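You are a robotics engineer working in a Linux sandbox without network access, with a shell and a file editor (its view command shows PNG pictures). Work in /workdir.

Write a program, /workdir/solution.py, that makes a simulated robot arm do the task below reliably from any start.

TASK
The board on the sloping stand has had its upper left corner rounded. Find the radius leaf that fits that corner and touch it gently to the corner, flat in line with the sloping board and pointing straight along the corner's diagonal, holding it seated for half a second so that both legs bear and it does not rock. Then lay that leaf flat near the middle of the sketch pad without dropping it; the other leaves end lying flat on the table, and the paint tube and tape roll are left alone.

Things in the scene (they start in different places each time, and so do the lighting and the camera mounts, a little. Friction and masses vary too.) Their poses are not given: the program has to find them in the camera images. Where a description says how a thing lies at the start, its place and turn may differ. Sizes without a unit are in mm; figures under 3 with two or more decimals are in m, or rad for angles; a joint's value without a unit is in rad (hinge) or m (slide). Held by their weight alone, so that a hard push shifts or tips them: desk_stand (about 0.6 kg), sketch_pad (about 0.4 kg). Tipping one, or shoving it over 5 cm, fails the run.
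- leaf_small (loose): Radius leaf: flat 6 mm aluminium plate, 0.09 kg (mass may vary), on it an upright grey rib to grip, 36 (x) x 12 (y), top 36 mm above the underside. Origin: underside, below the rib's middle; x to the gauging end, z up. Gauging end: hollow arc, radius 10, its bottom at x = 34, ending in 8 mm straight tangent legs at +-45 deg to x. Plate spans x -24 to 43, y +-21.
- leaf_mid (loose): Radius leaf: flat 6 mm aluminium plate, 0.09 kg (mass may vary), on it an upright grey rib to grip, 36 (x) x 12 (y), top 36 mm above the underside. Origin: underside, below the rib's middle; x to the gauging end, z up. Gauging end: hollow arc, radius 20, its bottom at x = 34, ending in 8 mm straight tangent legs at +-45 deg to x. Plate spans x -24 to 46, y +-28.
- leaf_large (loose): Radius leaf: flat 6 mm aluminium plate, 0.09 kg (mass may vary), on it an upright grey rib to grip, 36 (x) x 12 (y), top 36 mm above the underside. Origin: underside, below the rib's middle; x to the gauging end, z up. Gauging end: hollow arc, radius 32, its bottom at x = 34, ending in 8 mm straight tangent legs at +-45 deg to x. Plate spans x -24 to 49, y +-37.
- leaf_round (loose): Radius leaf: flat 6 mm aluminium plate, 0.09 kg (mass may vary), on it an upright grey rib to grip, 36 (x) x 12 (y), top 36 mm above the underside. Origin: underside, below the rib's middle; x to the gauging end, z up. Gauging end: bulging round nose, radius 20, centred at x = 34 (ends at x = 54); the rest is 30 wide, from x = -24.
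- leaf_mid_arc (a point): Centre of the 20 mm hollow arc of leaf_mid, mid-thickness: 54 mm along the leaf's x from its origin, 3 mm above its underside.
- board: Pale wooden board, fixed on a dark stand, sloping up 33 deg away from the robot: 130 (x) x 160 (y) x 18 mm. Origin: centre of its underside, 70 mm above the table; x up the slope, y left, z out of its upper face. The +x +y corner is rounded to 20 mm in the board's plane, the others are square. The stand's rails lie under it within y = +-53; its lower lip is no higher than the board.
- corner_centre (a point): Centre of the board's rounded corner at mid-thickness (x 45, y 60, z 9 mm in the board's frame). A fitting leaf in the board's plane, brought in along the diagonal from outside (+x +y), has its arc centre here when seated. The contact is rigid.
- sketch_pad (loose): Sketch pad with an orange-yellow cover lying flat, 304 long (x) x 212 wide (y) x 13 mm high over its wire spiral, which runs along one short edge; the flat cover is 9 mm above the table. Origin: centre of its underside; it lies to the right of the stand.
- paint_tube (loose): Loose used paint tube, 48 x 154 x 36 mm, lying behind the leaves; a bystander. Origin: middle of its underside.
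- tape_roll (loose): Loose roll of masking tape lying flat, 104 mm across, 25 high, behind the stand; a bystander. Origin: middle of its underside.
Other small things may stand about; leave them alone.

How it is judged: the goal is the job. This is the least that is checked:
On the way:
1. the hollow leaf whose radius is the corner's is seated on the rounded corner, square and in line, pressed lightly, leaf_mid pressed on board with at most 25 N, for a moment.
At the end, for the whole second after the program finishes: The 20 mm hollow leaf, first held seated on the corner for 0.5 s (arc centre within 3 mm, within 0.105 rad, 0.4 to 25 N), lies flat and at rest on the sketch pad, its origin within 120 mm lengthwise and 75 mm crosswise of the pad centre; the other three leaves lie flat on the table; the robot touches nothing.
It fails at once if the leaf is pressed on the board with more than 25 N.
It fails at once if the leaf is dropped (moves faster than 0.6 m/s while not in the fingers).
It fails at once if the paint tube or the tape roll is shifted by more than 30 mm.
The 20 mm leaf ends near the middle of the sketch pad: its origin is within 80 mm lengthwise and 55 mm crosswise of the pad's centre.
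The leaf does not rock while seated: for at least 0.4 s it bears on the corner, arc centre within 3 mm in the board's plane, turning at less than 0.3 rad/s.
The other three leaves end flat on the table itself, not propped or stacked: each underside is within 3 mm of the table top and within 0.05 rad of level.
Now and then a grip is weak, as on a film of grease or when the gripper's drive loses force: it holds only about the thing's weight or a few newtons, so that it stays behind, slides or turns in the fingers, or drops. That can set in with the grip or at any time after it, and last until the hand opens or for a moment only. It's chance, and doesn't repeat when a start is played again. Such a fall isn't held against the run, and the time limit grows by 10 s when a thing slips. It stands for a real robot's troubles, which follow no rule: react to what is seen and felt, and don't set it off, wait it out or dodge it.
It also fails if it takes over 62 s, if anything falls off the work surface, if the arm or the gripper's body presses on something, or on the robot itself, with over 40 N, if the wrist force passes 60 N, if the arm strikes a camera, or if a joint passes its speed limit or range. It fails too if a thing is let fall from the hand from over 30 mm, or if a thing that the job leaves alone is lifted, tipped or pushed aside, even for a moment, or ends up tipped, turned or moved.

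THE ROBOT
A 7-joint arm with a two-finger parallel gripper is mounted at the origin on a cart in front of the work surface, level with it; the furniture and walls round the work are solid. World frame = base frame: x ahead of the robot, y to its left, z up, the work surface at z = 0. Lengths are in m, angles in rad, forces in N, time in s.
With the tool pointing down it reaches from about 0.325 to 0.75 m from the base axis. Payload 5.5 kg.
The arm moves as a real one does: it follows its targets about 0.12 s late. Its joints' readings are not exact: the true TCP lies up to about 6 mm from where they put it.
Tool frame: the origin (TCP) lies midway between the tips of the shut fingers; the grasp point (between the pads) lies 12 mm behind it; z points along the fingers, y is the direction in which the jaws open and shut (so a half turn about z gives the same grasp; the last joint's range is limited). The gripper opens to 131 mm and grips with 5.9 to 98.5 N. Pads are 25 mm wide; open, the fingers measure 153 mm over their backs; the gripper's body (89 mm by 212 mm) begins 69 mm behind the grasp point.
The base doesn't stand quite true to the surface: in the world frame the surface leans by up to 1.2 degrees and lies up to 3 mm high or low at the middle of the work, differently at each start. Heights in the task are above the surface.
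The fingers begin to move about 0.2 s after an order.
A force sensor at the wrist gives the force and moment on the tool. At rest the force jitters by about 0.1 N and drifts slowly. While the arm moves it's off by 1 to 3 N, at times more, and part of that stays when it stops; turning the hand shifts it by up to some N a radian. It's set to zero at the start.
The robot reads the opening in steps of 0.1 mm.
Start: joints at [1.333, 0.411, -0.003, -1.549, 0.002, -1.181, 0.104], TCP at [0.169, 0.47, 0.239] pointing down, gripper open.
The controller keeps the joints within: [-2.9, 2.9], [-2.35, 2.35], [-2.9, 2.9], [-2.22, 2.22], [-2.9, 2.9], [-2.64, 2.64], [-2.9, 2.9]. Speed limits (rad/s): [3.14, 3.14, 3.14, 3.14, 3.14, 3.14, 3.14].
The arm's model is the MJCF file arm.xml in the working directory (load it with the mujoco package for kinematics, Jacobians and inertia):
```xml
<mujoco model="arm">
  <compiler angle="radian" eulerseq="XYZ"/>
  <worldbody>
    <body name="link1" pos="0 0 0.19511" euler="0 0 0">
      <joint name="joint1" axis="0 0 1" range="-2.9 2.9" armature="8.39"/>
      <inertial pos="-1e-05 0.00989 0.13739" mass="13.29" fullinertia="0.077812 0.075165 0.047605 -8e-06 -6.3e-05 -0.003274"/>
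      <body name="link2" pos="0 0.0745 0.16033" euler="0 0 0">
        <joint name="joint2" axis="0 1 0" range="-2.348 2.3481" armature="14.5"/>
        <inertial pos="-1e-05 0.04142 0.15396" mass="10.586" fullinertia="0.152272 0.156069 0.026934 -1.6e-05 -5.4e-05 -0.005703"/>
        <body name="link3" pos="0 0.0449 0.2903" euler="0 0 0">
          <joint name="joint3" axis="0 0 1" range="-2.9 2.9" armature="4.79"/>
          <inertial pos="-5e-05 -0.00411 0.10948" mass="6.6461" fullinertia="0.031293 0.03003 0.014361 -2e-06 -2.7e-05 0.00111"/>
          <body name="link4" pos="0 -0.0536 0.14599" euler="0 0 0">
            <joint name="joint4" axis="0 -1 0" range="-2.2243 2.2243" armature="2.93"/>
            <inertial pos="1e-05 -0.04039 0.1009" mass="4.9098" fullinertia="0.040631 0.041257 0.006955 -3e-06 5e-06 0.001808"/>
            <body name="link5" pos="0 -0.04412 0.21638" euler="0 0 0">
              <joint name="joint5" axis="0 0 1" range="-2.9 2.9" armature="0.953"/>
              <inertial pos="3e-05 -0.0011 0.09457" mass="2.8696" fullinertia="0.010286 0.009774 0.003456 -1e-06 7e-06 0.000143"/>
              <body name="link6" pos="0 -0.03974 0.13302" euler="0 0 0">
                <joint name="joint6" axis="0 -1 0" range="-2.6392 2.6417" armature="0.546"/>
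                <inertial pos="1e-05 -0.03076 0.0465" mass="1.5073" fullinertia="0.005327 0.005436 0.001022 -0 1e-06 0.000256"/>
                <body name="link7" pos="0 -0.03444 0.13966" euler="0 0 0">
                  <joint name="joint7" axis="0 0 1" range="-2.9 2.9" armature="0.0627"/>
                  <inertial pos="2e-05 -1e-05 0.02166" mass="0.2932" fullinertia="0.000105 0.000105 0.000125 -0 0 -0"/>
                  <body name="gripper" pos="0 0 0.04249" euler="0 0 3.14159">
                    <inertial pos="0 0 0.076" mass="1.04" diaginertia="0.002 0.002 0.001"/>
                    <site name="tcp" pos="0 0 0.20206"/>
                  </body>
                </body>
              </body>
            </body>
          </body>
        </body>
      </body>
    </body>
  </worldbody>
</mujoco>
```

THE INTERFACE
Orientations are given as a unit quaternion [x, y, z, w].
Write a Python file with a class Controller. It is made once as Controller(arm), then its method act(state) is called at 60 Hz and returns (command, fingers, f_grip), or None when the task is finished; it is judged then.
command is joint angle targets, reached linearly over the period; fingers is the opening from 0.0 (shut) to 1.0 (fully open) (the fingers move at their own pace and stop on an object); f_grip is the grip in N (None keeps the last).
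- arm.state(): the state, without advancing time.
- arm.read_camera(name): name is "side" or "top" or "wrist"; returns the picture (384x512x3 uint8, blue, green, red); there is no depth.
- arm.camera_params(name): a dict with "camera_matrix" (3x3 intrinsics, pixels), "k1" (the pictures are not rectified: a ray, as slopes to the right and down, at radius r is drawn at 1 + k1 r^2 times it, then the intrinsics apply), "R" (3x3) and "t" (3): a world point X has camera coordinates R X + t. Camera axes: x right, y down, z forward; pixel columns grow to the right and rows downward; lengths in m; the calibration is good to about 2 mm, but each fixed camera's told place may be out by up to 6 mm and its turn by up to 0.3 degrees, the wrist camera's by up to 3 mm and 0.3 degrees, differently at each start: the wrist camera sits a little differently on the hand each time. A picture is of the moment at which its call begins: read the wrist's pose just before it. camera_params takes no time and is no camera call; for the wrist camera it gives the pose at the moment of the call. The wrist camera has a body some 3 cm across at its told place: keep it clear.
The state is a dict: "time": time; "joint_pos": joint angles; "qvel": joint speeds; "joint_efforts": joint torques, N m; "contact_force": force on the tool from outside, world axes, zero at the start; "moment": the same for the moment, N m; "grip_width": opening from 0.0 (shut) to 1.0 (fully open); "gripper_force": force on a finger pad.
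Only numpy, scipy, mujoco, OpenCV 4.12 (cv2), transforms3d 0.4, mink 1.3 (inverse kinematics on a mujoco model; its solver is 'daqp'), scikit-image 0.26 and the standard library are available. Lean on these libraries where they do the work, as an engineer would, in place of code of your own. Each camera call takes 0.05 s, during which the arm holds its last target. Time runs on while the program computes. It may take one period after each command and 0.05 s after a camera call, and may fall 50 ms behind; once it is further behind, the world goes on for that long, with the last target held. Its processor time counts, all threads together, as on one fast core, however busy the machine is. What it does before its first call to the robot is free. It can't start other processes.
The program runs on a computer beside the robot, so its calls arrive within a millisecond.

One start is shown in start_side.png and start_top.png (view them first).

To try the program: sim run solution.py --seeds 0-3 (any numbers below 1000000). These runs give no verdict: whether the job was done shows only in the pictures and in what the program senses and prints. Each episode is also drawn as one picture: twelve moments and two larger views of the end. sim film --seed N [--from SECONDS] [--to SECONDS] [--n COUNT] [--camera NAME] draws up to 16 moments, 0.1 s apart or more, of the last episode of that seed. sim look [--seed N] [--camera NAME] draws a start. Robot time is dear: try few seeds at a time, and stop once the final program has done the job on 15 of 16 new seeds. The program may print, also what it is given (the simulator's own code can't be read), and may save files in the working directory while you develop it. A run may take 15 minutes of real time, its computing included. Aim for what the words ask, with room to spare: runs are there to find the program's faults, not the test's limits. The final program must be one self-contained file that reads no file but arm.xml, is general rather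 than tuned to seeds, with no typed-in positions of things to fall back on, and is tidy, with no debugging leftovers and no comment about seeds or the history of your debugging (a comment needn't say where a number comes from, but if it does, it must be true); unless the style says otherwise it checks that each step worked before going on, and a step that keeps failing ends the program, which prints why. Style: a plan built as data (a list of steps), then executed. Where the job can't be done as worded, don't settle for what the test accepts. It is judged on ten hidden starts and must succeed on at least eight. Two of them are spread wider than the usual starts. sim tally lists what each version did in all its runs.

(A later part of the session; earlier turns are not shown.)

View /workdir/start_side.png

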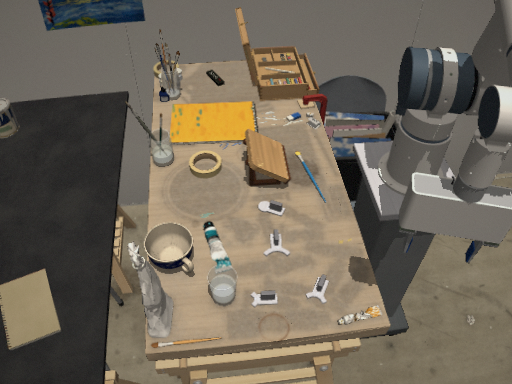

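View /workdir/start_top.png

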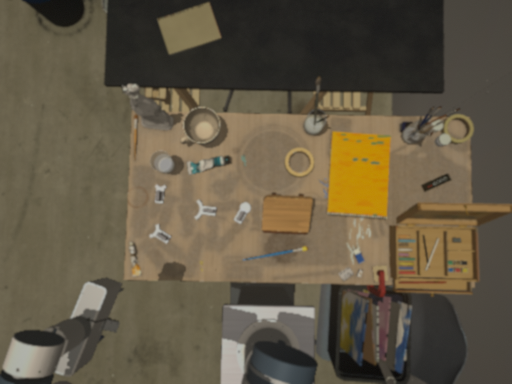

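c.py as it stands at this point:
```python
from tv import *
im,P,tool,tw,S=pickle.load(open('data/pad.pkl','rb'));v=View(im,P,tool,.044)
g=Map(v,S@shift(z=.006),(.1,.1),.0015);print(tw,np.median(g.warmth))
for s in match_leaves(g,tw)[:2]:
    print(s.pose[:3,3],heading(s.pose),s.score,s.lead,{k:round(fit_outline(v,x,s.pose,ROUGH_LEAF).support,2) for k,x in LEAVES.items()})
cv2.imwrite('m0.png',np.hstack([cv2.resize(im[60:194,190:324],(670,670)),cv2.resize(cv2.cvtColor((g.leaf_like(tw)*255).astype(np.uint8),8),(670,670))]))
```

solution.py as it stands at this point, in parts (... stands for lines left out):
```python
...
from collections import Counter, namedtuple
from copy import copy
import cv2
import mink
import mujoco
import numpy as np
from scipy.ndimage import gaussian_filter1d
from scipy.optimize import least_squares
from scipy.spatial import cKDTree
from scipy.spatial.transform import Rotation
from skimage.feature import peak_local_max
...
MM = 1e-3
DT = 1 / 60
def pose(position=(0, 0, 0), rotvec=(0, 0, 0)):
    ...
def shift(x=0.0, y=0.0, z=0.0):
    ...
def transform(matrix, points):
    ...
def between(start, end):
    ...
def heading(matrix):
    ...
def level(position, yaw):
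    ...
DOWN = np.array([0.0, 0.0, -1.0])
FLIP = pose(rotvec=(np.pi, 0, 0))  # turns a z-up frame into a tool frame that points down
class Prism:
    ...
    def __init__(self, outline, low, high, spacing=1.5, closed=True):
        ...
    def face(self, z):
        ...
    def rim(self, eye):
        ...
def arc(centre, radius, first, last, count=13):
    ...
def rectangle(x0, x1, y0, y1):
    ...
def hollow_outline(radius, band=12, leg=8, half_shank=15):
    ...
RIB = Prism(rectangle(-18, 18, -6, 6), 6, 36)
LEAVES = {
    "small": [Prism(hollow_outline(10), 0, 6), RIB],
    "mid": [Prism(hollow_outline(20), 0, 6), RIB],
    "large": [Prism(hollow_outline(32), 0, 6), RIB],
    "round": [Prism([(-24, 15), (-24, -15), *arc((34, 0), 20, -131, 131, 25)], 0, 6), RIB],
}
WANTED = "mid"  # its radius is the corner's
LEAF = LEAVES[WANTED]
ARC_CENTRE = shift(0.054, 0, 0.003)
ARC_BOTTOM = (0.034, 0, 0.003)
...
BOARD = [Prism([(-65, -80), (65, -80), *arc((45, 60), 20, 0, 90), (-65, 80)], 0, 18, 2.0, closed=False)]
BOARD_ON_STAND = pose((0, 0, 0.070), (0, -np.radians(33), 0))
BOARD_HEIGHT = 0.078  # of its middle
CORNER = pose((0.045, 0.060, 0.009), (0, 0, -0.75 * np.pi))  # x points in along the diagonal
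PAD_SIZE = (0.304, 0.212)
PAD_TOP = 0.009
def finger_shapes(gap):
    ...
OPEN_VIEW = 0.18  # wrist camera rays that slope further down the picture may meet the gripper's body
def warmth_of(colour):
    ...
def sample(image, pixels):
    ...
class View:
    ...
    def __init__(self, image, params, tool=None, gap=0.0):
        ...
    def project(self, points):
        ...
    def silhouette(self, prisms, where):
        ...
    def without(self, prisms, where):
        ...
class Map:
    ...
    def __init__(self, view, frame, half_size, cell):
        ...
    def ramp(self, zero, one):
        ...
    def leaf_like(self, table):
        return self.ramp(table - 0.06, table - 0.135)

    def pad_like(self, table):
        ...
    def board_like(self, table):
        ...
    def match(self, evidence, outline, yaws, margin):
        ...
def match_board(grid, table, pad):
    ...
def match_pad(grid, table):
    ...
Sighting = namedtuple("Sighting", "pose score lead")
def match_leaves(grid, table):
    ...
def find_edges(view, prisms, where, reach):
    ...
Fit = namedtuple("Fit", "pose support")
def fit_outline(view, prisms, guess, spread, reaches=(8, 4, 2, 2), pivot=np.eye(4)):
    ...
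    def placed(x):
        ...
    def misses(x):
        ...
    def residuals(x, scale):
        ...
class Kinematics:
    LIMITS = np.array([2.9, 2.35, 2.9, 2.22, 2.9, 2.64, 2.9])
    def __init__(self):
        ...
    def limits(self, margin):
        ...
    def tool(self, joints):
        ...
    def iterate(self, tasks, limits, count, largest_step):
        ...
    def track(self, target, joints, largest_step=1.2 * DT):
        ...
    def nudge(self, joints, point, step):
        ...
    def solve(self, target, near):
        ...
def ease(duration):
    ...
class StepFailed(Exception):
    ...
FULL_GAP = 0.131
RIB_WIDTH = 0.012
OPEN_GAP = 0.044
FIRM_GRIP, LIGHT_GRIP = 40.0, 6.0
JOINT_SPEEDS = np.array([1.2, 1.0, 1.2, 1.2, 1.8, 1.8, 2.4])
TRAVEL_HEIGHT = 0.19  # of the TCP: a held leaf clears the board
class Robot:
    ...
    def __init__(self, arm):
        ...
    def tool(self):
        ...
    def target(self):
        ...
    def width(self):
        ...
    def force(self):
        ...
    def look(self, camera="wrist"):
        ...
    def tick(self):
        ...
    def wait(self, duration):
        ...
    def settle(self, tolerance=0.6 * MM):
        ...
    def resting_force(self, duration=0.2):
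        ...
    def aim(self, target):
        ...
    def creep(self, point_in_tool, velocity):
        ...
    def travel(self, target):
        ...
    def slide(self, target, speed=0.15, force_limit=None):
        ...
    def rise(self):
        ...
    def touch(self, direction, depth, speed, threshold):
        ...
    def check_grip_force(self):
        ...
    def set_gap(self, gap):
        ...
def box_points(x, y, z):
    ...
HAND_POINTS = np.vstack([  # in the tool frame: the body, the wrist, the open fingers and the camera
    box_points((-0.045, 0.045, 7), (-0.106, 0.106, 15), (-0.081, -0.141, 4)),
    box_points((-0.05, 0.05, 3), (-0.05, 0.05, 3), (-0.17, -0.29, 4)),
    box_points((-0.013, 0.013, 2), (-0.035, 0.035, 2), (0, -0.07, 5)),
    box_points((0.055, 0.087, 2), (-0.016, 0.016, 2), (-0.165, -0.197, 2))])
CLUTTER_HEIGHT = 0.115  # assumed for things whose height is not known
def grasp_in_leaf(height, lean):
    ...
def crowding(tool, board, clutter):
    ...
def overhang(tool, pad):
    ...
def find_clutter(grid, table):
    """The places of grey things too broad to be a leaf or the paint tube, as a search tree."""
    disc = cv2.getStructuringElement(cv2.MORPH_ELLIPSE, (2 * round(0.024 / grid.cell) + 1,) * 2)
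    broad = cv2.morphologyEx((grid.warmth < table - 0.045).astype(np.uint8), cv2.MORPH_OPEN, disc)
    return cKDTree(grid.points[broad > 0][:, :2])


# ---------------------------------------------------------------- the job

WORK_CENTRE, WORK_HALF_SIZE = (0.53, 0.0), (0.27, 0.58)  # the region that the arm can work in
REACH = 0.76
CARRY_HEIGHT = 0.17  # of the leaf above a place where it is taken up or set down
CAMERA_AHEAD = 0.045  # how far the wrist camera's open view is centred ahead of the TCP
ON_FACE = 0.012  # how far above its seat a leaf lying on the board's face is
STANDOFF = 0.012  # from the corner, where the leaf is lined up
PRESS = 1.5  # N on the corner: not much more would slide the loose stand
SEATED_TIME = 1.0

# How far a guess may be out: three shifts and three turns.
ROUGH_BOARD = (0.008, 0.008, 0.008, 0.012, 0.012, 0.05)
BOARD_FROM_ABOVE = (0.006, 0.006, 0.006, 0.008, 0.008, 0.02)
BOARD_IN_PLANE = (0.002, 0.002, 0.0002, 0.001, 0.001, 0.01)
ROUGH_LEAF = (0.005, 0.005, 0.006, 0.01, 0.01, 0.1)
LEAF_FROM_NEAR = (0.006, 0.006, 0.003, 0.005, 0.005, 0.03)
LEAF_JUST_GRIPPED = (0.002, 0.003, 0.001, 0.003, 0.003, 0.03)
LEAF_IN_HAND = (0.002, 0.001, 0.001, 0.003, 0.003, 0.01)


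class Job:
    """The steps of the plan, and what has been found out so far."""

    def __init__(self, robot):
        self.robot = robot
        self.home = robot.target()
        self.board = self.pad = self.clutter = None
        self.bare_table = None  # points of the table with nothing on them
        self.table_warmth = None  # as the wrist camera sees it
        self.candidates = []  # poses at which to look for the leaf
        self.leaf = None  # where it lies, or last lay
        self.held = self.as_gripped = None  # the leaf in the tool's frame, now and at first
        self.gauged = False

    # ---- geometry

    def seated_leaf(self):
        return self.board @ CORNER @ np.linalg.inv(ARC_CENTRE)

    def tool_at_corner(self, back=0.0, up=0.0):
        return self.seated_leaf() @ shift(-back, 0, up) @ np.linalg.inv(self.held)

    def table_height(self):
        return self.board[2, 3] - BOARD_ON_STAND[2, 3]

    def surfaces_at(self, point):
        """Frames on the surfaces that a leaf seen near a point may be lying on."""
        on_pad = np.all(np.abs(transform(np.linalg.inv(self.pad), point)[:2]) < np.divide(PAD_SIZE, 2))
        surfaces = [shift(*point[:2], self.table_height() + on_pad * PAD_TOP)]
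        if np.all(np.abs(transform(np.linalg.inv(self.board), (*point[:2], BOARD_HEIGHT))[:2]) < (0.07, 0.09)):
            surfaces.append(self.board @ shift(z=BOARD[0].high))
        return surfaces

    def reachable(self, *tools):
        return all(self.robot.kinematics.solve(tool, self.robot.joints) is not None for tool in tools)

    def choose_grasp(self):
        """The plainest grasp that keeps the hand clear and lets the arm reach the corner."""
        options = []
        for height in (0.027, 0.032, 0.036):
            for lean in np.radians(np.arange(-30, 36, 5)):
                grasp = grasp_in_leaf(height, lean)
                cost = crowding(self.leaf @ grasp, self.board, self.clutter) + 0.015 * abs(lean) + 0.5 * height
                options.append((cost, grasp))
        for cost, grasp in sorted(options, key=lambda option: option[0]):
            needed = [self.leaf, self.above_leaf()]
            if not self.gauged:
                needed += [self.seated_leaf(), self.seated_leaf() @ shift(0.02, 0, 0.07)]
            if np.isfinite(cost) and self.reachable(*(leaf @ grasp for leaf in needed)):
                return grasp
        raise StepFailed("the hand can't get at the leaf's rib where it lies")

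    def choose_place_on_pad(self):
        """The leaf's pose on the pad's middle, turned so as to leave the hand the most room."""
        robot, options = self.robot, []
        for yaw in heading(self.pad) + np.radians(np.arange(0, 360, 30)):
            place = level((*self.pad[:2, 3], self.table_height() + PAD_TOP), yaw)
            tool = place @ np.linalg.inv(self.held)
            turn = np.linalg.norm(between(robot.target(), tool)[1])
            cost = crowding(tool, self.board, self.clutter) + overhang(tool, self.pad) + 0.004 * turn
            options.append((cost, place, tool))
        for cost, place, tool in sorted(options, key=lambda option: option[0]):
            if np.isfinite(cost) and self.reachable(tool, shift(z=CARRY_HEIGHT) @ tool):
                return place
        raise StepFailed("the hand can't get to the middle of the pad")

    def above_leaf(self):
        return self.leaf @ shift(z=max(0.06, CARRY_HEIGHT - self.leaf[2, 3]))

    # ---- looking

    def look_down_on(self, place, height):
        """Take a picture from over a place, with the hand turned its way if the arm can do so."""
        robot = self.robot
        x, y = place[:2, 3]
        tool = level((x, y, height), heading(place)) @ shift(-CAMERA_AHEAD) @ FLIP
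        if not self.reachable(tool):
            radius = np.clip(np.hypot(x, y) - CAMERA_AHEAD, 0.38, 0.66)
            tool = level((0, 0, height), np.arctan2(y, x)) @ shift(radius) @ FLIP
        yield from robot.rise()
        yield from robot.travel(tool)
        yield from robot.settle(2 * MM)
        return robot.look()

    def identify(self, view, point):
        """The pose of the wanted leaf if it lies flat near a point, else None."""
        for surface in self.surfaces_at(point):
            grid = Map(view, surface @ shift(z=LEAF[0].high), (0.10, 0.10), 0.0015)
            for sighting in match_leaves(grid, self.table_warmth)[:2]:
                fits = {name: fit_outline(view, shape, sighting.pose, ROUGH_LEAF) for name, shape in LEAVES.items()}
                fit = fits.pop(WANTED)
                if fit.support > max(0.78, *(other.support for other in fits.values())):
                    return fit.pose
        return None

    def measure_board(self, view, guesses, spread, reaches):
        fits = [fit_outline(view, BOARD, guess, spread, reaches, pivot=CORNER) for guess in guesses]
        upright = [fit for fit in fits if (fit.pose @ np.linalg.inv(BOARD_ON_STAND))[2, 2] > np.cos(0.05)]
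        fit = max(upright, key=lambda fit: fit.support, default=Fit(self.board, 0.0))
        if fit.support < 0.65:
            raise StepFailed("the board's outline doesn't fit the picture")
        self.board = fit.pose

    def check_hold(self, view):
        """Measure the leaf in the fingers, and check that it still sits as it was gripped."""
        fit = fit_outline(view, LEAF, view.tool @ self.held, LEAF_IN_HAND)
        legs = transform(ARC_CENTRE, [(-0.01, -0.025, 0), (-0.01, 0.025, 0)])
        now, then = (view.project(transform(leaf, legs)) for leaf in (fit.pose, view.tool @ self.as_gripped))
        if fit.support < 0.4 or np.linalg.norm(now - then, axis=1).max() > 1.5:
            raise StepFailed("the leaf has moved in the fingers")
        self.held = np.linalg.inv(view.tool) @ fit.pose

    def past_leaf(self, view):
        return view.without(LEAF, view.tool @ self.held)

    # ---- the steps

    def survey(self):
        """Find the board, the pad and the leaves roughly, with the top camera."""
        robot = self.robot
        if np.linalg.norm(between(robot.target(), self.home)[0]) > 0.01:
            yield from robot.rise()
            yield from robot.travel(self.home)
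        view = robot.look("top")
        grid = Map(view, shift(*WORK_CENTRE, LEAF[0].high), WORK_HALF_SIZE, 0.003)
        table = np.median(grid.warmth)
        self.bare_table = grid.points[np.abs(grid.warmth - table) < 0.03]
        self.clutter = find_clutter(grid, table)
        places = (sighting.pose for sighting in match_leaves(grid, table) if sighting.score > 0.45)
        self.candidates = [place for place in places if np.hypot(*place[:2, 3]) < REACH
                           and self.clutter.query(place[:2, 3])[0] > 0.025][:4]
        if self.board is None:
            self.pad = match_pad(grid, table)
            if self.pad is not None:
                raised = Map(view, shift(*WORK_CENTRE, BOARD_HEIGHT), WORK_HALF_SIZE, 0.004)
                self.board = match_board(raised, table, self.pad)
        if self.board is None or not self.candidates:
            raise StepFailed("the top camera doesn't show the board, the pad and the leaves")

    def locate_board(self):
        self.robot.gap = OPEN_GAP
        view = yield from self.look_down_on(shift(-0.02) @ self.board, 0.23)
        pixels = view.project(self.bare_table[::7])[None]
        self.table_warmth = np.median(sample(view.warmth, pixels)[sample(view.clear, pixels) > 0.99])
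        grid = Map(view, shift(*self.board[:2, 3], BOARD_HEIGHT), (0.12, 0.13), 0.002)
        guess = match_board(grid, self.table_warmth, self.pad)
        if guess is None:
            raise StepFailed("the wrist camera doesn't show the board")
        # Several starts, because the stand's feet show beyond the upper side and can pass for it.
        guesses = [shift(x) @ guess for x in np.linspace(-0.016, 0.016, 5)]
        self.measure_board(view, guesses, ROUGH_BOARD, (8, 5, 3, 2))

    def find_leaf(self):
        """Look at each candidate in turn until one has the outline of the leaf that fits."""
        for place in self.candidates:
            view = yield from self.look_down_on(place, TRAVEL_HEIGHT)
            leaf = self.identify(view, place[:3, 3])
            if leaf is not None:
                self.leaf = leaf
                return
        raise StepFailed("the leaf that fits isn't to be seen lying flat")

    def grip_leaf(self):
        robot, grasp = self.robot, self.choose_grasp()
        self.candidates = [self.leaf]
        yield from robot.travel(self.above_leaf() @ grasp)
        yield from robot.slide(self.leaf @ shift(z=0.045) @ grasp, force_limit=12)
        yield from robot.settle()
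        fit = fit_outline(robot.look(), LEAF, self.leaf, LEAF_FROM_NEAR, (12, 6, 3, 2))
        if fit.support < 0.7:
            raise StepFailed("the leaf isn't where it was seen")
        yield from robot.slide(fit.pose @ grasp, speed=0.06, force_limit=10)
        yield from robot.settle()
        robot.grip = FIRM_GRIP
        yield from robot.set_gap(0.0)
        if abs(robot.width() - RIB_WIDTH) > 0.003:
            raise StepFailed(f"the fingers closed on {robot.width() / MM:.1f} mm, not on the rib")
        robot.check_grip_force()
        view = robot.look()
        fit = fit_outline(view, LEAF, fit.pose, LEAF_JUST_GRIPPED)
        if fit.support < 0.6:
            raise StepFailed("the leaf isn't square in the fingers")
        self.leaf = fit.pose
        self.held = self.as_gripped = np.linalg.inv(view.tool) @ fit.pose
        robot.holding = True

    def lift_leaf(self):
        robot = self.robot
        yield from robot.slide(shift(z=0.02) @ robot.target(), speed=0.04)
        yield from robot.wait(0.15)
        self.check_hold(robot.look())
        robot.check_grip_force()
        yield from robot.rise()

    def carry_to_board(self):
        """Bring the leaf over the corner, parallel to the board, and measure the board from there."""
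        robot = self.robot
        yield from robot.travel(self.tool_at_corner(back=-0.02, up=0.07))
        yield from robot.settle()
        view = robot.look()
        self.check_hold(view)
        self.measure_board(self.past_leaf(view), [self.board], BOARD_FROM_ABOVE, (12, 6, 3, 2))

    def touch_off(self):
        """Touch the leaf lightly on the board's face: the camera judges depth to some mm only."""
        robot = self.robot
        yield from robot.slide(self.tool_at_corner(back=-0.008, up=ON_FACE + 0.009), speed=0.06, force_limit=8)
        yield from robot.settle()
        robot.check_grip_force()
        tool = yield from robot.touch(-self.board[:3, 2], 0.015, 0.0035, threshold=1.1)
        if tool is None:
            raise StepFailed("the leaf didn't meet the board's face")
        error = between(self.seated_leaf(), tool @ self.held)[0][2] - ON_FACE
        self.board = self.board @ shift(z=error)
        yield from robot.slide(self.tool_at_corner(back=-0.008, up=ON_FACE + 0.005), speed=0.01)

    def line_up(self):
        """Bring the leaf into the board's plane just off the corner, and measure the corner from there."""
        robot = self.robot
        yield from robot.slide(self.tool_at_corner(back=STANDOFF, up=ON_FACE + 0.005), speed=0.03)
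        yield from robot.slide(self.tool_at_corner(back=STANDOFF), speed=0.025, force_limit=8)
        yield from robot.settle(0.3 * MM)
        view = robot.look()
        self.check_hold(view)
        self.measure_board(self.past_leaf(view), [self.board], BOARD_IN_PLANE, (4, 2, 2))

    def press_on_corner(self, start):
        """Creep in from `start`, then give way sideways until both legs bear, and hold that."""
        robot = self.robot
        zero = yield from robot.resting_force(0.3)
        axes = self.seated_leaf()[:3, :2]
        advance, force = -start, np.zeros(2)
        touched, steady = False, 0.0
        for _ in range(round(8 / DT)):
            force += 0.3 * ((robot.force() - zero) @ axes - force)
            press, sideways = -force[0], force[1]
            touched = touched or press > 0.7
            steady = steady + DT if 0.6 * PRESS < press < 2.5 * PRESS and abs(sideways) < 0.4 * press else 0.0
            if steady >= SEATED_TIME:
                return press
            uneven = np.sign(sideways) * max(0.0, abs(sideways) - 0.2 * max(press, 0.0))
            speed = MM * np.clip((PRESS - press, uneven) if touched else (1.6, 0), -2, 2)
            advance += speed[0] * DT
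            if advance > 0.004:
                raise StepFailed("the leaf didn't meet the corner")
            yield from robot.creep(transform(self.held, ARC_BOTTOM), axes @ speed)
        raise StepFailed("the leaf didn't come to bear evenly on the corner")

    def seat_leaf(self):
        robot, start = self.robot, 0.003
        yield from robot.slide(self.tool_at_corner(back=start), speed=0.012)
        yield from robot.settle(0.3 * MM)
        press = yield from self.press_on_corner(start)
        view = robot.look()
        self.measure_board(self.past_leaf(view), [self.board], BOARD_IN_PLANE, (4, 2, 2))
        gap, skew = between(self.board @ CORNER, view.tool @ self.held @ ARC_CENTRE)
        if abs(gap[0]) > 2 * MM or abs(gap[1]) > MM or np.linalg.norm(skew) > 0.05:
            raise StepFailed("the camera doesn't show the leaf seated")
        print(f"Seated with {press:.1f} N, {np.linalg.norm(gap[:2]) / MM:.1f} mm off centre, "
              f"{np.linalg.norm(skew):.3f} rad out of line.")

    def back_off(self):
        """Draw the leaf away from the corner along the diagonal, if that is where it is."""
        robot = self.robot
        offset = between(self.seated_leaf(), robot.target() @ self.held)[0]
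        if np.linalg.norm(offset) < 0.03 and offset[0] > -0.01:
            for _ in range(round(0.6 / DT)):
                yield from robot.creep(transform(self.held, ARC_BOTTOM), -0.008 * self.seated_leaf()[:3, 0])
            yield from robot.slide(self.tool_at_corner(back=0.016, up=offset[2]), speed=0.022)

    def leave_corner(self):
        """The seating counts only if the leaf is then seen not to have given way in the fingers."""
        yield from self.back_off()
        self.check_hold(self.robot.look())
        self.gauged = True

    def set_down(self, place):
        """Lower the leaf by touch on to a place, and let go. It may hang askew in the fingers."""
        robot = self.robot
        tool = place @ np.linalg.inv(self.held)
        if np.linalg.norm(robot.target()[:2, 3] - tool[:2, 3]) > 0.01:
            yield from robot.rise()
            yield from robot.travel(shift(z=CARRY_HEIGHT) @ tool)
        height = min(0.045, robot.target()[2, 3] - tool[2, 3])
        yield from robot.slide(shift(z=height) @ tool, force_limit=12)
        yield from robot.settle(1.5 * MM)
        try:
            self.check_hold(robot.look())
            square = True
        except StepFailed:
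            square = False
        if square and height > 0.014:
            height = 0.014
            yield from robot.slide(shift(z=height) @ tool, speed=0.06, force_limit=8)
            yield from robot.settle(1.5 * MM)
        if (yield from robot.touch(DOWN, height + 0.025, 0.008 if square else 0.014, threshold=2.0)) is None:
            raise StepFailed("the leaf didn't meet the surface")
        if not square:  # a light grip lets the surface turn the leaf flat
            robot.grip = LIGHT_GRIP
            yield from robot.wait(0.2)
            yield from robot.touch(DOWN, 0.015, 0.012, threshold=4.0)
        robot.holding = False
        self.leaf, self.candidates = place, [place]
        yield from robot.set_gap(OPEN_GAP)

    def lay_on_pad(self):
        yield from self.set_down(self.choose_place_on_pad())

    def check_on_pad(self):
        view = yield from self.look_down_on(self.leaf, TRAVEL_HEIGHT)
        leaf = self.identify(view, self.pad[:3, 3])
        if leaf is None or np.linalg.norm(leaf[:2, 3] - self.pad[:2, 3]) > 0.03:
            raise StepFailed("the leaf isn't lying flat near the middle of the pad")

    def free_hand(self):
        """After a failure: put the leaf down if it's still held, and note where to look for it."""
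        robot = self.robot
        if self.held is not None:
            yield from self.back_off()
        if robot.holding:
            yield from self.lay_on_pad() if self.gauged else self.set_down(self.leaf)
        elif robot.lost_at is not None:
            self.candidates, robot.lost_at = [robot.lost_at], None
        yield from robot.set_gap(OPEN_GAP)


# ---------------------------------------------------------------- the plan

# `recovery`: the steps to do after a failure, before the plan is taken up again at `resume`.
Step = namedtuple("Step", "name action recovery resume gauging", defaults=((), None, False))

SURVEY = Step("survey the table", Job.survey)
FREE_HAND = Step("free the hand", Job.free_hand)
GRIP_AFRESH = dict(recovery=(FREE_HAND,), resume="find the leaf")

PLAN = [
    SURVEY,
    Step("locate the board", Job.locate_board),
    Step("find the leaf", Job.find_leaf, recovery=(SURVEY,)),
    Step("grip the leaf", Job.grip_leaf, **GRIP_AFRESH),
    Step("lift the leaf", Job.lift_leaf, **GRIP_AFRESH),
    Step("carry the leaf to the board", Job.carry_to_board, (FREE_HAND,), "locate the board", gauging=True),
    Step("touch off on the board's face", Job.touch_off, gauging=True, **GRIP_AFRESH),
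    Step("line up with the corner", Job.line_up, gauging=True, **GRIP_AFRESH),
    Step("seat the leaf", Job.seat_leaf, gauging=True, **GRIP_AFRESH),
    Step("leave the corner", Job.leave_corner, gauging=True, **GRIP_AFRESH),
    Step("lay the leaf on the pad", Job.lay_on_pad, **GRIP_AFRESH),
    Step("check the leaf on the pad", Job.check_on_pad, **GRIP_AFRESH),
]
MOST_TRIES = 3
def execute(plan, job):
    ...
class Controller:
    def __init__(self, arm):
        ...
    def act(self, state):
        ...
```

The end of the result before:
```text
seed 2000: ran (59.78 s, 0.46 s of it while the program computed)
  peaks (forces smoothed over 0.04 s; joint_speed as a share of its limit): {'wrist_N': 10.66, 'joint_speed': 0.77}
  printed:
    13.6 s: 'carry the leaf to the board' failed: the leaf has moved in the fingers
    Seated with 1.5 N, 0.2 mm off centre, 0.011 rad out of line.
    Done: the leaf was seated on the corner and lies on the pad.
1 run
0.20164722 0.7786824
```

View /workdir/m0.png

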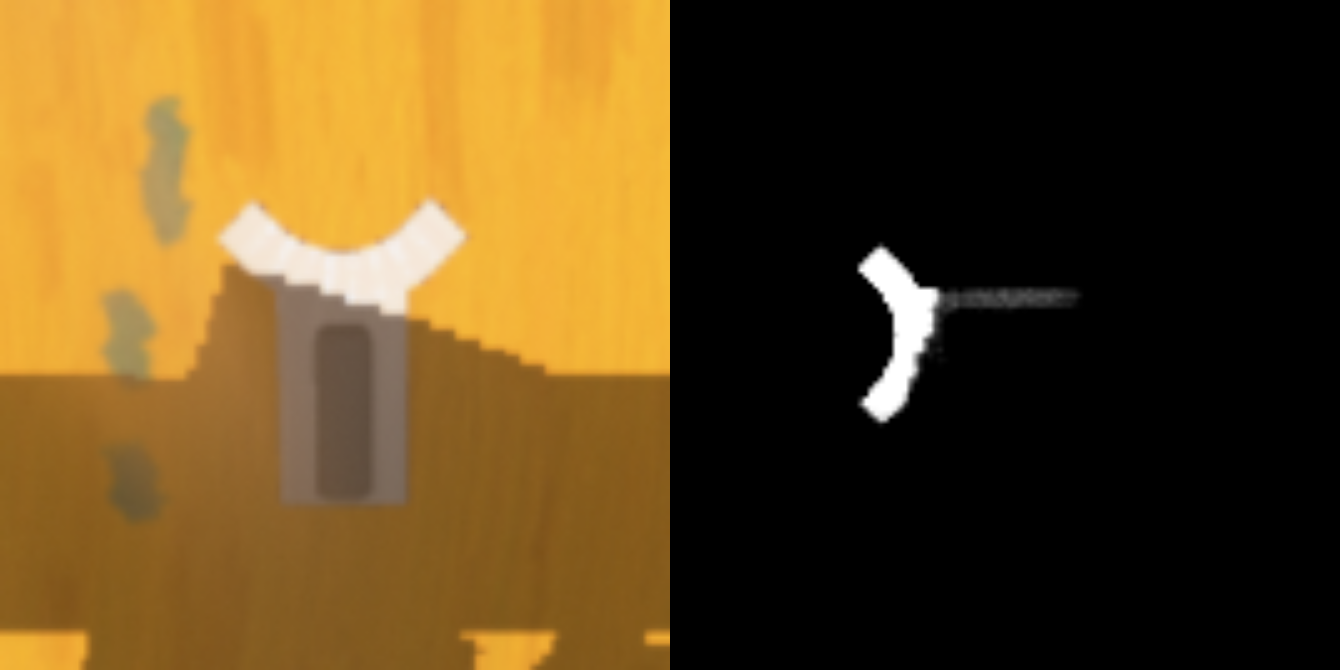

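```bash
cd /workdir; cp $(sim film --seed 2000 --from 8 --to 24 --n 12 --camera wrist | awk '{print $2}') m1.png; python - <<'E'
s=open('solution.py').read()
def rep(a,b):
    global s
    assert s.count(a)==1,(s.count(a),a); s=s.replace(a,b)
rep("        return self.ramp(table - 0.06, table - 0.135)\n","""        ground = max(table, np.median(self.warmth[self.seen]))
        contrast = ground - table + 0.17
        return self.ramp(ground - 0.35 * contrast, ground - 0.8 * contrast)
""")
rep("    def measure_board(",'''    def spot_leaf(self, place):
        """Look for the wanted leaf about a place: from straight above, then from a little aside."""
        for aside in (0.0, 0.05):
            view = yield from self.look_down_on(place @ shift(y=aside), TRAVEL_HEIGHT)
            leaf = self.identify(view, place[:3, 3])
            if leaf is not None:
                return leaf
        return None

    def measure_board(''')
rep('''            view = yield from self.look_down_on(place, TRAVEL_HEIGHT)
            leaf = self.identify(view, place[:3, 3])
            if leaf is not None:
                self.leaf''','''            leaf = yield from self.spot_leaf(place)
            if leaf is not None:
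                self.leaf''')
rep('''        view = yield from self.look_down_on(self.leaf, TRAVEL_HEIGHT)
        leaf = self.identify(view, self.pad[:3, 3])
''','''        leaf = yield from self.spot_leaf(self.leaf)
''')
rep('''parallel to the board, and measure the board from there."""''','''parallel to the board."""''')
rep('''        view = robot.look()
        self.check_hold(view)
        self.measure_board(self.past_leaf(view), [self.board], BOARD_FROM_ABOVE, (12, 6, 3, 2))
''','''        self.check_hold(robot.look())

    def sight_board(self):
        """Measure the board with the hand turned as it will be at the corner."""
        yield from self.robot.tick()
        self.measure_board(self.past_leaf(self.robot.look()), [self.board], BOARD_FROM_ABOVE, (12, 6, 3, 2))
''')
rep('''Job.carry_to_board, (FREE_HAND,), "locate the board", gauging=True),''','''Job.carry_to_board, gauging=True, **GRIP_AFRESH),
    Step("sight the board", Job.sight_board, gauging=True, recovery=(FREE_HAND,), resume="locate the board"),''')
rep("            if crowding(tool","            if crowding(tool") if 0 else None
open('solution.py','w').write(s)
E
python c.py; awk 'length>120' solution.py
```

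View /workdir/m1.png

```text
0.20164722 0.7786824
[ 0.5885 -0.2775  0.0139] -1.5707963267948968 0.909981 0.12713414 {'small': np.float64(0.68), 'mid': np.float64(0.95), 'large': np.float64(0.57), 'round': np.float64(0.54)}
```

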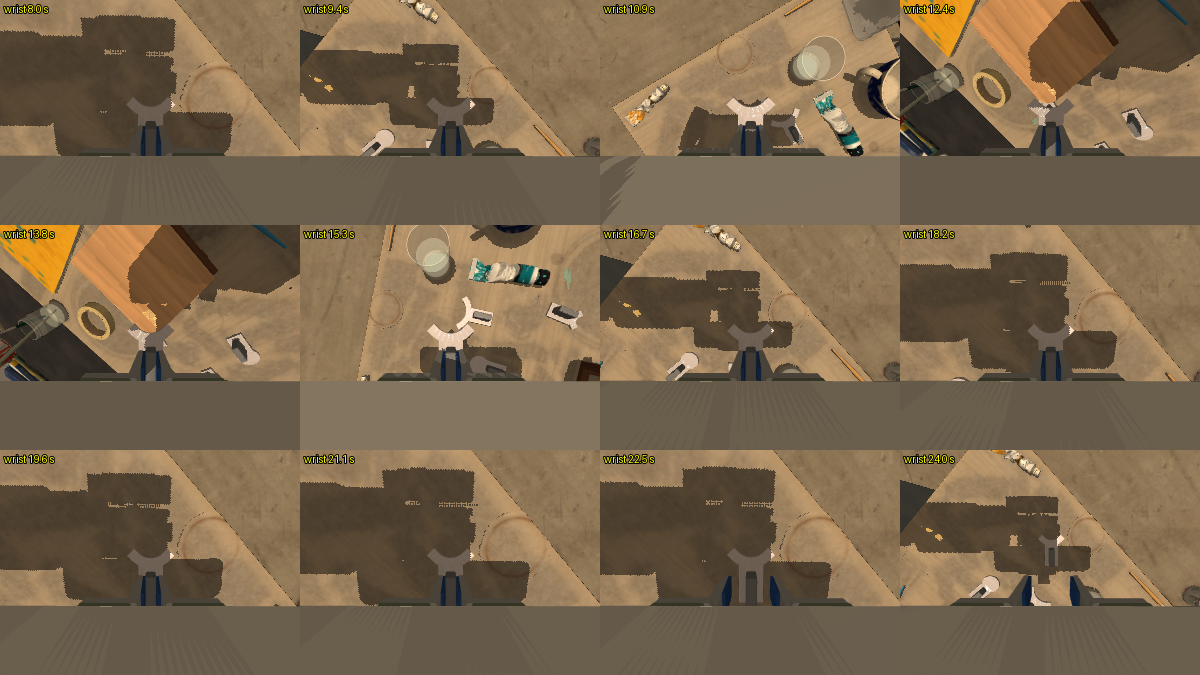

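```bash
cd /workdir; sim run solution.py --seeds 3000-3007 | grep -v drawn
```

```text
seed 3000: ran (34.67 s, 0.48 s of it while the program computed)
  peaks (forces smoothed over 0.04 s; joint_speed as a share of its limit): {'wrist_N': 4.36, 'joint_speed': 0.77}
  printed:
    Seated with 1.5 N, 0.5 mm off centre, 0.006 rad out of line.
    Done: the leaf was seated on the corner and lies on the pad.
seed 3001: ran (36.64 s, 0.39 s of it while the program computed)
  peaks (forces smoothed over 0.04 s; joint_speed as a share of its limit): {'wrist_N': 4.76, 'joint_speed': 0.76}
  printed:
    Seated with 1.1 N, 0.5 mm off centre, 0.011 rad out of line.
    Done: the leaf was seated on the corner and lies on the pad.
seed 3002: ran (34.68 s, 0.47 s of it while the program computed)
  peaks (forces smoothed over 0.04 s; joint_speed as a share of its limit): {'wrist_N': 4.81, 'joint_speed': 0.76}
  printed:
    Seated with 2.0 N, 0.4 mm off centre, 0.007 rad out of line.
    Done: the leaf was seated on the corner and lies on the pad.
seed 3003: ran (32.07 s, 0.39 s of it while the program computed)
  peaks (forces smoothed over 0.04 s; joint_speed as a share of its limit): {'wrist_N': 5.28, 'joint_speed': 0.76}
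  printed:
    Seated with 2.5 N, 0.4 mm off centre, 0.005 rad out of line.
    Done: the leaf was seated on the corner and lies on the pad.
seed 3004: ran (37.44 s, 0.49 s of it while the program computed)
  peaks (forces smoothed over 0.04 s; joint_speed as a share of its limit): {'wrist_N': 4.88, 'joint_speed': 0.77}
  printed:
    Seated with 1.6 N, 0.3 mm off centre, 0.007 rad out of line.
    Done: the leaf was seated on the corner and lies on the pad.
seed 3005: ran (34.78 s, 0.45 s of it while the program computed)
  peaks (forces smoothed over 0.04 s; joint_speed as a share of its limit): {'wrist_N': 5.41, 'joint_speed': 0.76}
  printed:
    Seated with 1.7 N, 0.5 mm off centre, 0.008 rad out of line.
    Done: the leaf was seated on the corner and lies on the pad.
seed 3006: ran (65.94 s, 0.39 s of it while the program computed)
  peaks (forces smoothed over 0.04 s; joint_speed as a share of its limit): {'wrist_N': 5.34, 'joint_speed': 0.75}
  printed:
    25.8 s: 'seat the leaf' failed: the leaf didn't come to bear evenly on the corner
    Seated with 1.6 N, 0.6 mm off centre, 0.009 rad out of line.
    Done: the leaf was seated on the corner and lies on the pad.
seed 3007: stopped at 62.00 s: out of time (62.0 s, 0.58 s of it while the program computed)
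  peaks (forces smoothed over 0.04 s; joint_speed as a share of its limit): {'wrist_N': 14.19, 'joint_speed': 0.78}
  printed:
    26.2 s: 'seat the leaf' failed: the leaf didn't come to bear evenly on the corner
    Seated with 1.8 N, 0.3 mm off centre, 0.010 rad out of line.
8 run
```

```bash
cd /workdir; cp $(sim film --seed 3007 --from 17 --to 27 --n 8 --camera wrist | awk '{print $2}') m1.png; cp $(sim film --seed 3006 --from 17 --to 27 --n 8 --camera wrist | awk '{print $2}') m2.png
cat > dbg.py <<'E'

np.set_printoptions(precision=2,suppress=True,linewidth=170)
_p=Job.press_on_corner
def press(self,start):
    r=self.robot;S=self.seated_leaf();g=_p(self,start);F=[];i=0
    try:
        while True:
            next(g);F.append(r.force()@S[:3,:3]);i+=1
            if i>18 and i%12==0: print('%.1f'%r.state['time'],np.mean(F[-6:],0)-np.mean(F[:17],0),'cmd',between(S@shift(.034),r.target()@self.held@shift(.034))[0]*1e3,'act',between(S@shift(.034),r.tool()@self.held@shift(.034))[0]*1e3,'%.0f'%r.state['gripper_force'])
            yield
    except StopIteration as e: return e.value
Job.press_on_corner=press
PLAN[:]=[s._replace(recovery=(),resume='leave the corner') if s.name=='seat the leaf' else s for s in PLAN[:-2]]
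E
cat solution.py dbg.py > dev.py; sim run dev.py --seeds 3006-3007 | grep -v drawn
```

View /workdir/m1.png

View /workdir/m2.png

```text
seed 3006: ran (24.26 s, 0.24 s of it while the program computed)
  peaks (forces smoothed over 0.04 s; joint_speed as a share of its limit): {'wrist_N': 2.33, 'joint_speed': 0.75}
  printed:
    18.3 [-0.04  0.03  0.08] cmd [-2.84 -0.    0.  ] act [-3.05  0.08 -0.02] 40
    18.5 [-0.1  -0.01 -0.04] cmd [-2.52 -0.    0.  ] act [-2.83 -0.01 -0.01] 40
    18.7 [ 0.02  0.07 -0.01] cmd [-2.2 -0.   0. ] act [-2.64 -0.05  0.02] 40
    18.9 [ 0.01  0.06 -0.02] cmd [-1.87 -0.    0.  ] act [-2.41 -0.13  0.03] 40
    19.1 [ 0.07  0.12 -0.04] cmd [-1.55 -0.    0.  ] act [-2.02  0.08  0.02] 40
    19.3 [-0.01  0.06  0.11] cmd [-1.23 -0.    0.  ] act [-1.82  0.06  0.03] 40
    19.5 [-0.04 -0.1   0.1 ] cmd [-0.91 -0.    0.  ] act [-1.6   0.02  0.04] 40
    19.7 [ 0.  -0.1 -0. ] cmd [-0.59 -0.    0.  ] act [-1.4  -0.01  0.06] 40
    19.9 [-0.02 -0.23  0.1 ] cmd [-0.27 -0.    0.  ] act [-1.22 -0.06  0.07] 40
    20.1 [-0.21  0.04  0.01] cmd [ 0.05 -0.    0.  ] act [-1.05 -0.11  0.1 ] 40
    20.3 [-0.83  0.61 -0.12] cmd [0.32 0.03 0.  ] act [-1.02 -0.13  0.11] 40
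    20.5 [-1.28  0.67  0.29] cmd [0.39 0.1  0.  ] act [-0.46 -0.02  0.11] 40
    20.7 [-1.74  0.76  0.55] cmd [0.38 0.18 0.  ] act [-0.37 -0.05  0.13] 40
    20.9 [-1.95  0.75  0.56] cmd [0.31 0.26 0.  ] act [-0.36 -0.1   0.12] 40
    21.1 [-1.98  0.76  0.63] cmd [0.21 0.32 0.  ] act [-0.36 -0.06  0.13] 40
    21.3 [-2.34  0.71  0.72] cmd [0.08 0.38 0.  ] act [-0.1  -0.19 -0.08] 40
    21.5 [-2.12  0.41  0.72] cmd [-0.04  0.39  0.  ] act [ 0.06 -0.27 -0.16] 40
    21.7 [-2.19  0.38  0.5 ] cmd [-0.18  0.4   0.  ] act [ 0.08 -0.19 -0.13] 40
    Seated with 1.4 N, 0.7 mm off centre, 0.009 rad out of line.
    Done: the leaf was seated on the corner and lies on the pad.
seed 3007: ran (25.3 s, 0.18 s of it while the program computed)
  peaks (forces smoothed over 0.04 s; joint_speed as a share of its limit): {'wrist_N': 3.6, 'joint_speed': 0.77}
  printed:
    17.8 [-0.01  0.05  0.03] cmd [-2.84 -0.    0.  ] act [-2.99  0.09 -0.01] 40
    18.0 [ 0.07 -0.01 -0.  ] cmd [-2.52 -0.    0.  ] act [-2.84 -0.04 -0.02] 40
    18.2 [ 0.09 -0.02  0.01] cmd [-2.2 -0.   0. ] act [-2.75 -0.15 -0.  ] 40
    18.4 [0.1  0.01 0.04] cmd [-1.88 -0.    0.  ] act [-2.58 -0.25  0.  ] 40
    18.6 [ 0.08  0.02 -0.03] cmd [-1.55 -0.    0.  ] act [-2.23 -0.05  0.02] 40
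    18.8 [ 0.05 -0.01  0.05] cmd [-1.23 -0.    0.  ] act [-2.02 -0.1   0.03] 40
    19.0 [ 0.09 -0.01  0.06] cmd [-0.91 -0.    0.  ] act [-1.89 -0.13  0.04] 40
    19.2 [ 0.17 -0.01  0.07] cmd [-0.59 -0.    0.  ] act [-1.7  -0.2   0.06] 40
    19.4 [0.06 0.1  0.08] cmd [-0.27 -0.    0.  ] act [-1.55 -0.2   0.07] 40
    19.6 [-0.    0.14  0.08] cmd [ 0.05 -0.    0.  ] act [-1.34 -0.22  0.09] 40
    19.8 [-0.07  0.03  0.14] cmd [ 0.37 -0.    0.  ] act [-1.   -0.09  0.17] 40
    20.0 [-0.36  0.01  0.06] cmd [ 0.7 -0.   0. ] act [-0.44  0.5   0.37] 40
    20.2 [-1.46 -0.3   0.11] cmd [ 0.82 -0.    0.  ] act [-0.37  0.5   0.39] 40
    20.4 [-1.77  0.31  0.6 ] cmd [ 0.78 -0.    0.  ] act [0.27 0.46 0.05] 40
    20.6 [-1.94  0.34  0.71] cmd [ 0.71 -0.    0.  ] act [ 0.38  0.42 -0.02] 40
    20.8 [-1.76  0.7   0.68] cmd [0.62 0.03 0.  ] act [0.82 0.18 0.02] 40
    21.0 [-1.5   0.76  0.37] cmd [0.61 0.11 0.  ] act [0.8  0.23 0.02] 40
    21.2 [-1.47  0.79  0.4 ] cmd [0.62 0.21 0.  ] act [0.84 0.18 0.03] 40
    21.4 [-1.48  0.77  0.35] cmd [0.62 0.31 0.  ] act [0.81 0.19 0.02] 40
    21.6 [-1.5   0.82  0.43] cmd [0.62 0.41 0.  ] act [0.8  0.18 0.01] 40
    21.8 [-1.49  0.74  0.41] cmd [0.63 0.5  0.  ] act [0.8  0.19 0.01] 40
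    22.0 [-1.71  0.5   0.48] cmd [0.56 0.56 0.  ] act [1.04 0.12 0.03] 40
    22.2 [-1.67  0.45  0.51] cmd [0.53 0.59 0.  ] act [1.03 0.12 0.03] 40
    22.4 [-1.61  0.46  0.48] cmd [0.5  0.61 0.  ] act [1.06 0.13 0.03] 40
    22.6 [-1.66  0.42  0.46] cmd [0.47 0.64 0.  ] act [1.05 0.12 0.04] 40
    22.8 [-1.79  0.31  0.42] cmd [0.44 0.66 0.  ] act [1.11 0.12 0.05] 40
    Seated with 1.7 N, 0.5 mm off centre, 0.013 rad out of line.
    Done: the leaf was seated on the corner and lies on the pad.
2 run
```

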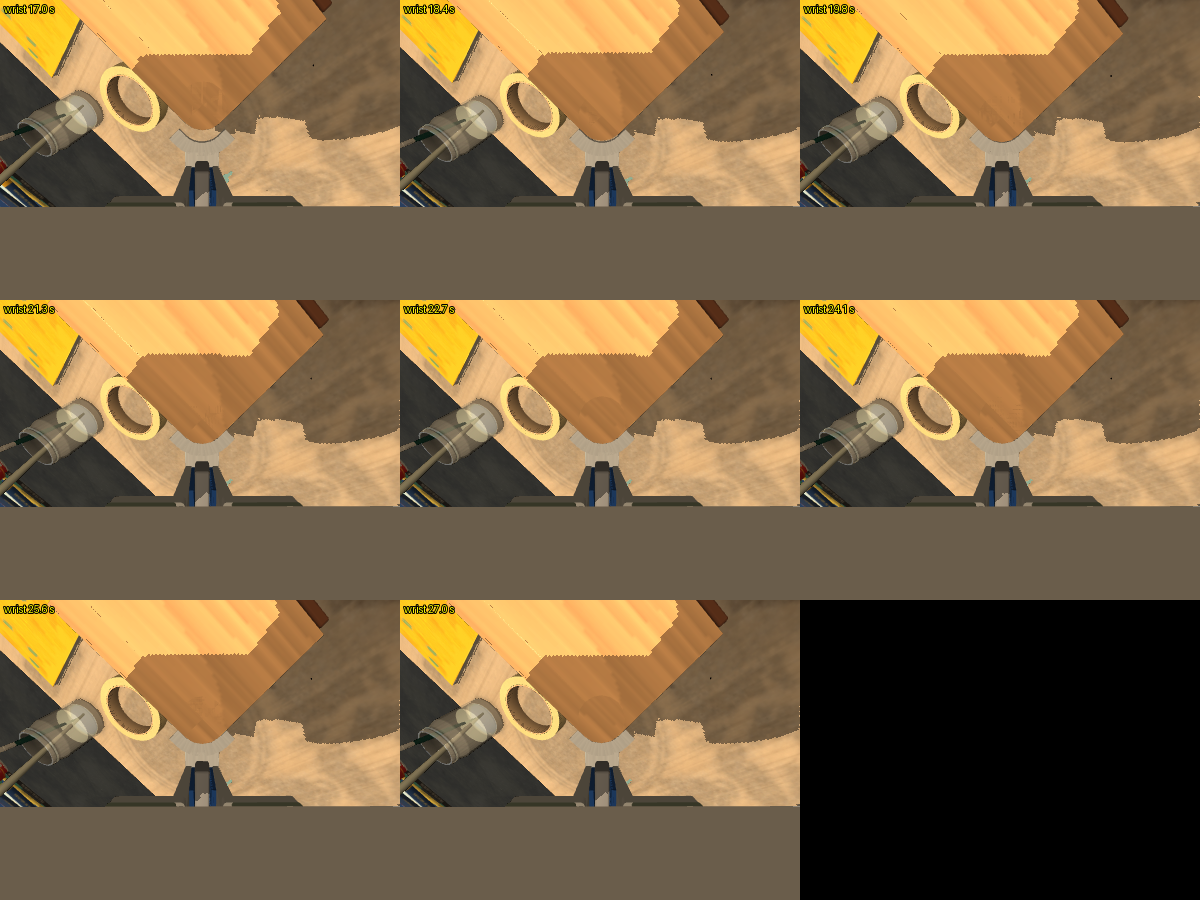

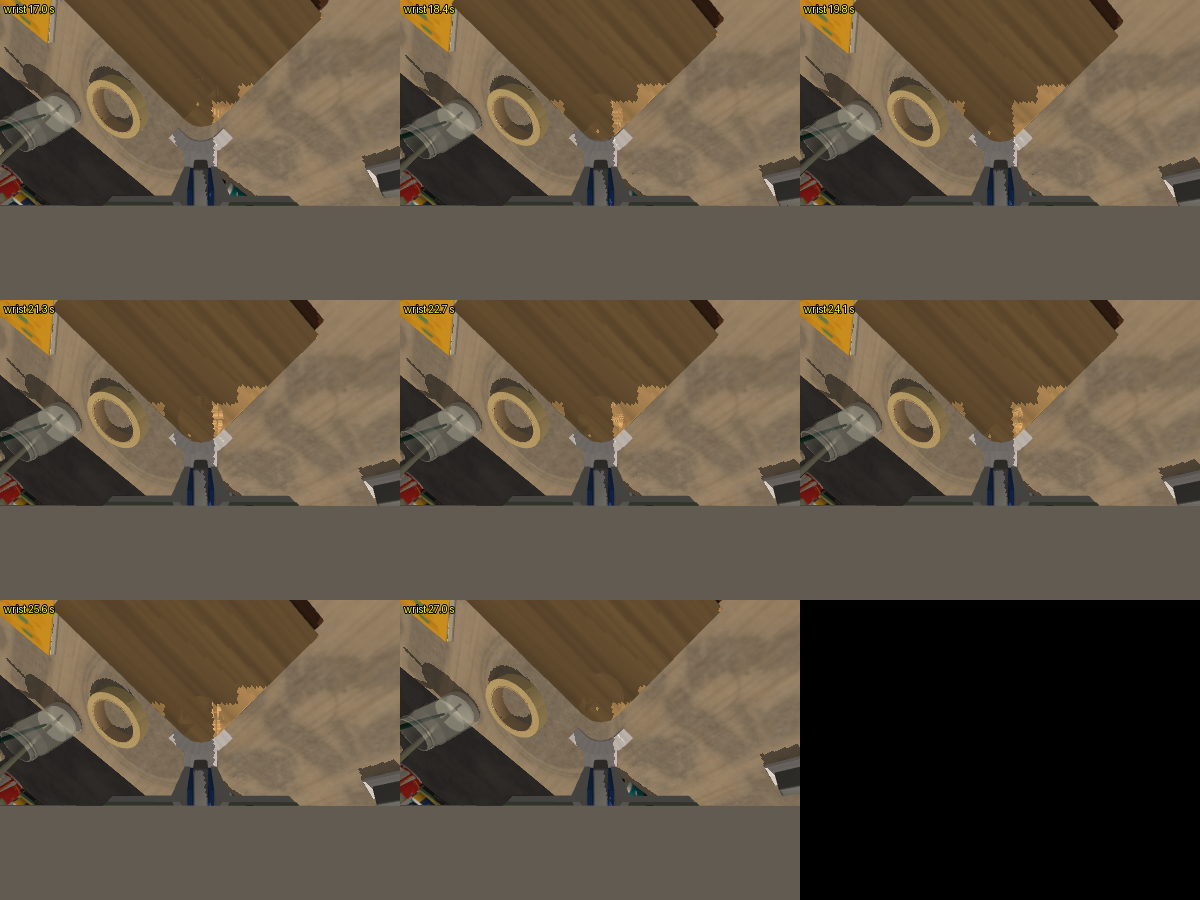

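```bash
cd /workdir; cat > dbg.py <<'E'

np.set_printoptions(precision=2,suppress=True,linewidth=170)
W=np.ones(7)
def nudge(self, joints, point, step):
    self.tool(joints);mujoco.mj_comPos(self.model, self.data);J=np.zeros((3,7));mujoco.mj_jac(self.model, self.data, J, None, point, self.model.body("gripper").id)
    return np.clip(joints+W*(np.linalg.pinv(J*W)@step),0.02-self.LIMITS,self.LIMITS-0.02)
Kinematics.nudge=nudge
def trial(job):
    r=job.robot
    for name,w,gx,gy in [('B',[.15,.15,.15,.15,1,1,3],1,1.2),('A',[1]*7,1,2),('C',[.05,.05,.05,.05,1,1,4],1.5,1.5)]*2:
        if r.state['time']>52: return
        W[:]=w
        yield from r.slide(job.tool_at_corner(back=.002),speed=.008);yield from r.settle(.3*MM)
        B=job.board;zero=yield from r.resting_force(.3);axes=job.seated_leaf()[:3,:2];force=np.zeros(2);touched=0;tr=[]
        for i in range(600):
            force+=.3*((r.force()-zero)@axes-force);p,s=-force[0],force[1]
            touched+=bool(touched or p>.7)
            if touched: tr.append((p,s))
            if touched>=180: break
            un=np.sign(s)*max(0,abs(s)-.15*max(p,0))
            yield from r.creep(transform(job.held,ARC_BOTTOM),axes@(MM*np.clip((gx*(PRESS-p),gy*un) if touched else (1.6,0),-2,2)))
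        v=r.look();job.measure_board(job.past_leaf(v),[job.board],BOARD_IN_PLANE,(4,2,2));gap,skew=between(job.board@CORNER,v.tool@job.held@ARC_CENTRE);tr=np.array(tr)
        ok=(tr[:,0]>.9)&(abs(tr[:,1])<.4*tr[:,0])
        print(name,''.join('#' if o.all() else '.' for o in ok.reshape(30,6)),'pmax %.1f pmin %.1f'%(tr[:,0].max(),tr[30:,0].min()),'moved',between(B@CORNER,job.board@CORNER)[0][:2]*1e3,'gap',gap*1e3,'skew',skew*1e3,'j7 %.1f'%r.joints[6])
        for _ in range(30): yield from r.creep(transform(job.held,ARC_BOTTOM),-.008*axes[:,0])
PLAN[:]=PLAN[:-4]+[Step('trial',trial)]
E
cat solution.py dbg.py > dev.py; sim run dev.py --seeds 3006,3007,7 | grep -v drawn
```

```text
seed 3006: ran (56.55 s, 0.15 s of it while the program computed)
  peaks (forces smoothed over 0.04 s; joint_speed as a share of its limit): {'wrist_N': 2.33, 'joint_speed': 0.75}
  printed:
    B ..##################........## pmax 2.4 pmin 0.6 moved [0.59 0.16] gap [-0.78  0.01 -0.07] skew [-1.33 -4.01  9.56] j7 2.5
    A .##########################... pmax 2.3 pmin 0.3 moved [ 0.69 -0.01] gap [-0.74 -0.05 -0.08] skew [-0.43 -3.61 -3.39] j7 2.6
    C ........#########....###.##### pmax 2.0 pmin 0.7 moved [ 0.63 -0.03] gap [-0.65 -0.17  0.16] skew [-3.53 -4.72 23.77] j7 2.5
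    B .############################# pmax 2.1 pmin 1.2 moved [ 0.78 -0.12] gap [-0.6 -0.1  0. ] skew [-1.59 -4.66  2.71] j7 2.6
    A ..##################.......... pmax 2.5 pmin -0.1 moved [1.87 0.33] gap [-0.76  0.07  0.11] skew [ 0.24 -5.19 -4.57] j7 2.6
    C ..........######.##########... pmax 1.8 pmin 0.9 moved [0.27 0.21] gap [-0.4  -0.25  0.19] skew [-2.26 -4.24 15.83] j7 2.6
    Done: the leaf was seated on the corner and lies on the pad.
seed 3007: ran (56.66 s, 0.26 s of it while the program computed)
  peaks (forces smoothed over 0.04 s; joint_speed as a share of its limit): {'wrist_N': 3.5, 'joint_speed': 0.77}
  printed:
    B ..###############..####....... pmax 2.2 pmin 1.2 moved [1.27 0.29] gap [-0.26  0.18  0.09] skew [-1.5  -4.51  6.59] j7 1.9
    A .############################# pmax 2.3 pmin 1.8 moved [1.24 0.12] gap [-0.14  0.16  0.1 ] skew [ 0.25 -4.11 -5.5 ] j7 1.9
    C ......................######.# pmax 2.1 pmin 0.9 moved [0.87 0.06] gap [-0.27 -0.24  0.12] skew [-10.85  -5.66  60.05] j7 1.9
    B .........##################### pmax 2.0 pmin 1.0 moved [ 1.53 -0.13] gap [0.17 0.04 0.14] skew [-3.32 -5.7   5.46] j7 1.9
    A ...#####.......##############. pmax 2.2 pmin 0.5 moved [ 1.39 -0.23] gap [0.2  0.13 0.1 ] skew [-0.55 -4.91 -9.1 ] j7 1.9
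    C .......##.##...#.......#...... pmax 1.4 pmin 0.9 moved [0.97 0.77] gap [-0.07 -0.3   0.16] skew [-11.66  -6.11  86.31] j7 1.8
    Done: the leaf was seated on the corner and lies on the pad.
seed 7: ran (54.1 s, 0.45 s of it while the program computed)
  peaks (forces smoothed over 0.04 s; joint_speed as a share of its limit): {'wrist_N': 4.28, 'joint_speed': 0.75}
  printed:
    B ........###......####......### pmax 1.5 pmin 0.6 moved [1.57 0.36] gap [-0.93  0.22  0.34] skew [-0.73 -6.02  2.51] j7 2.8
    A ...##############............. pmax 2.1 pmin 0.6 moved [1.63 0.39] gap [-0.85  0.31  0.14] skew [ 0.39 -4.04 -4.97] j7 2.8
    C .#########################.... pmax 1.8 pmin 0.8 moved [0.87 0.37] gap [-0.94  0.2   0.16] skew [-1.57 -4.46 19.8 ] j7 2.8
    B .############################# pmax 1.9 pmin 1.4 moved [0.58 0.01] gap [-0.79  0.22  0.19] skew [-0.85 -4.16  2.44] j7 2.8
    A .............#......########## pmax 1.7 pmin 0.5 moved [1.18 0.51] gap [-0.65  0.21  0.25] skew [ 0.41 -3.72 -2.04] j7 2.8
    C ..############################ pmax 1.8 pmin 1.4 moved [0.65 0.41] gap [-0.7   0.06  0.13] skew [-1.77 -4.61 21.43] j7 2.8
    Done: the leaf was seated on the corner and lies on the pad.
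3 run
```

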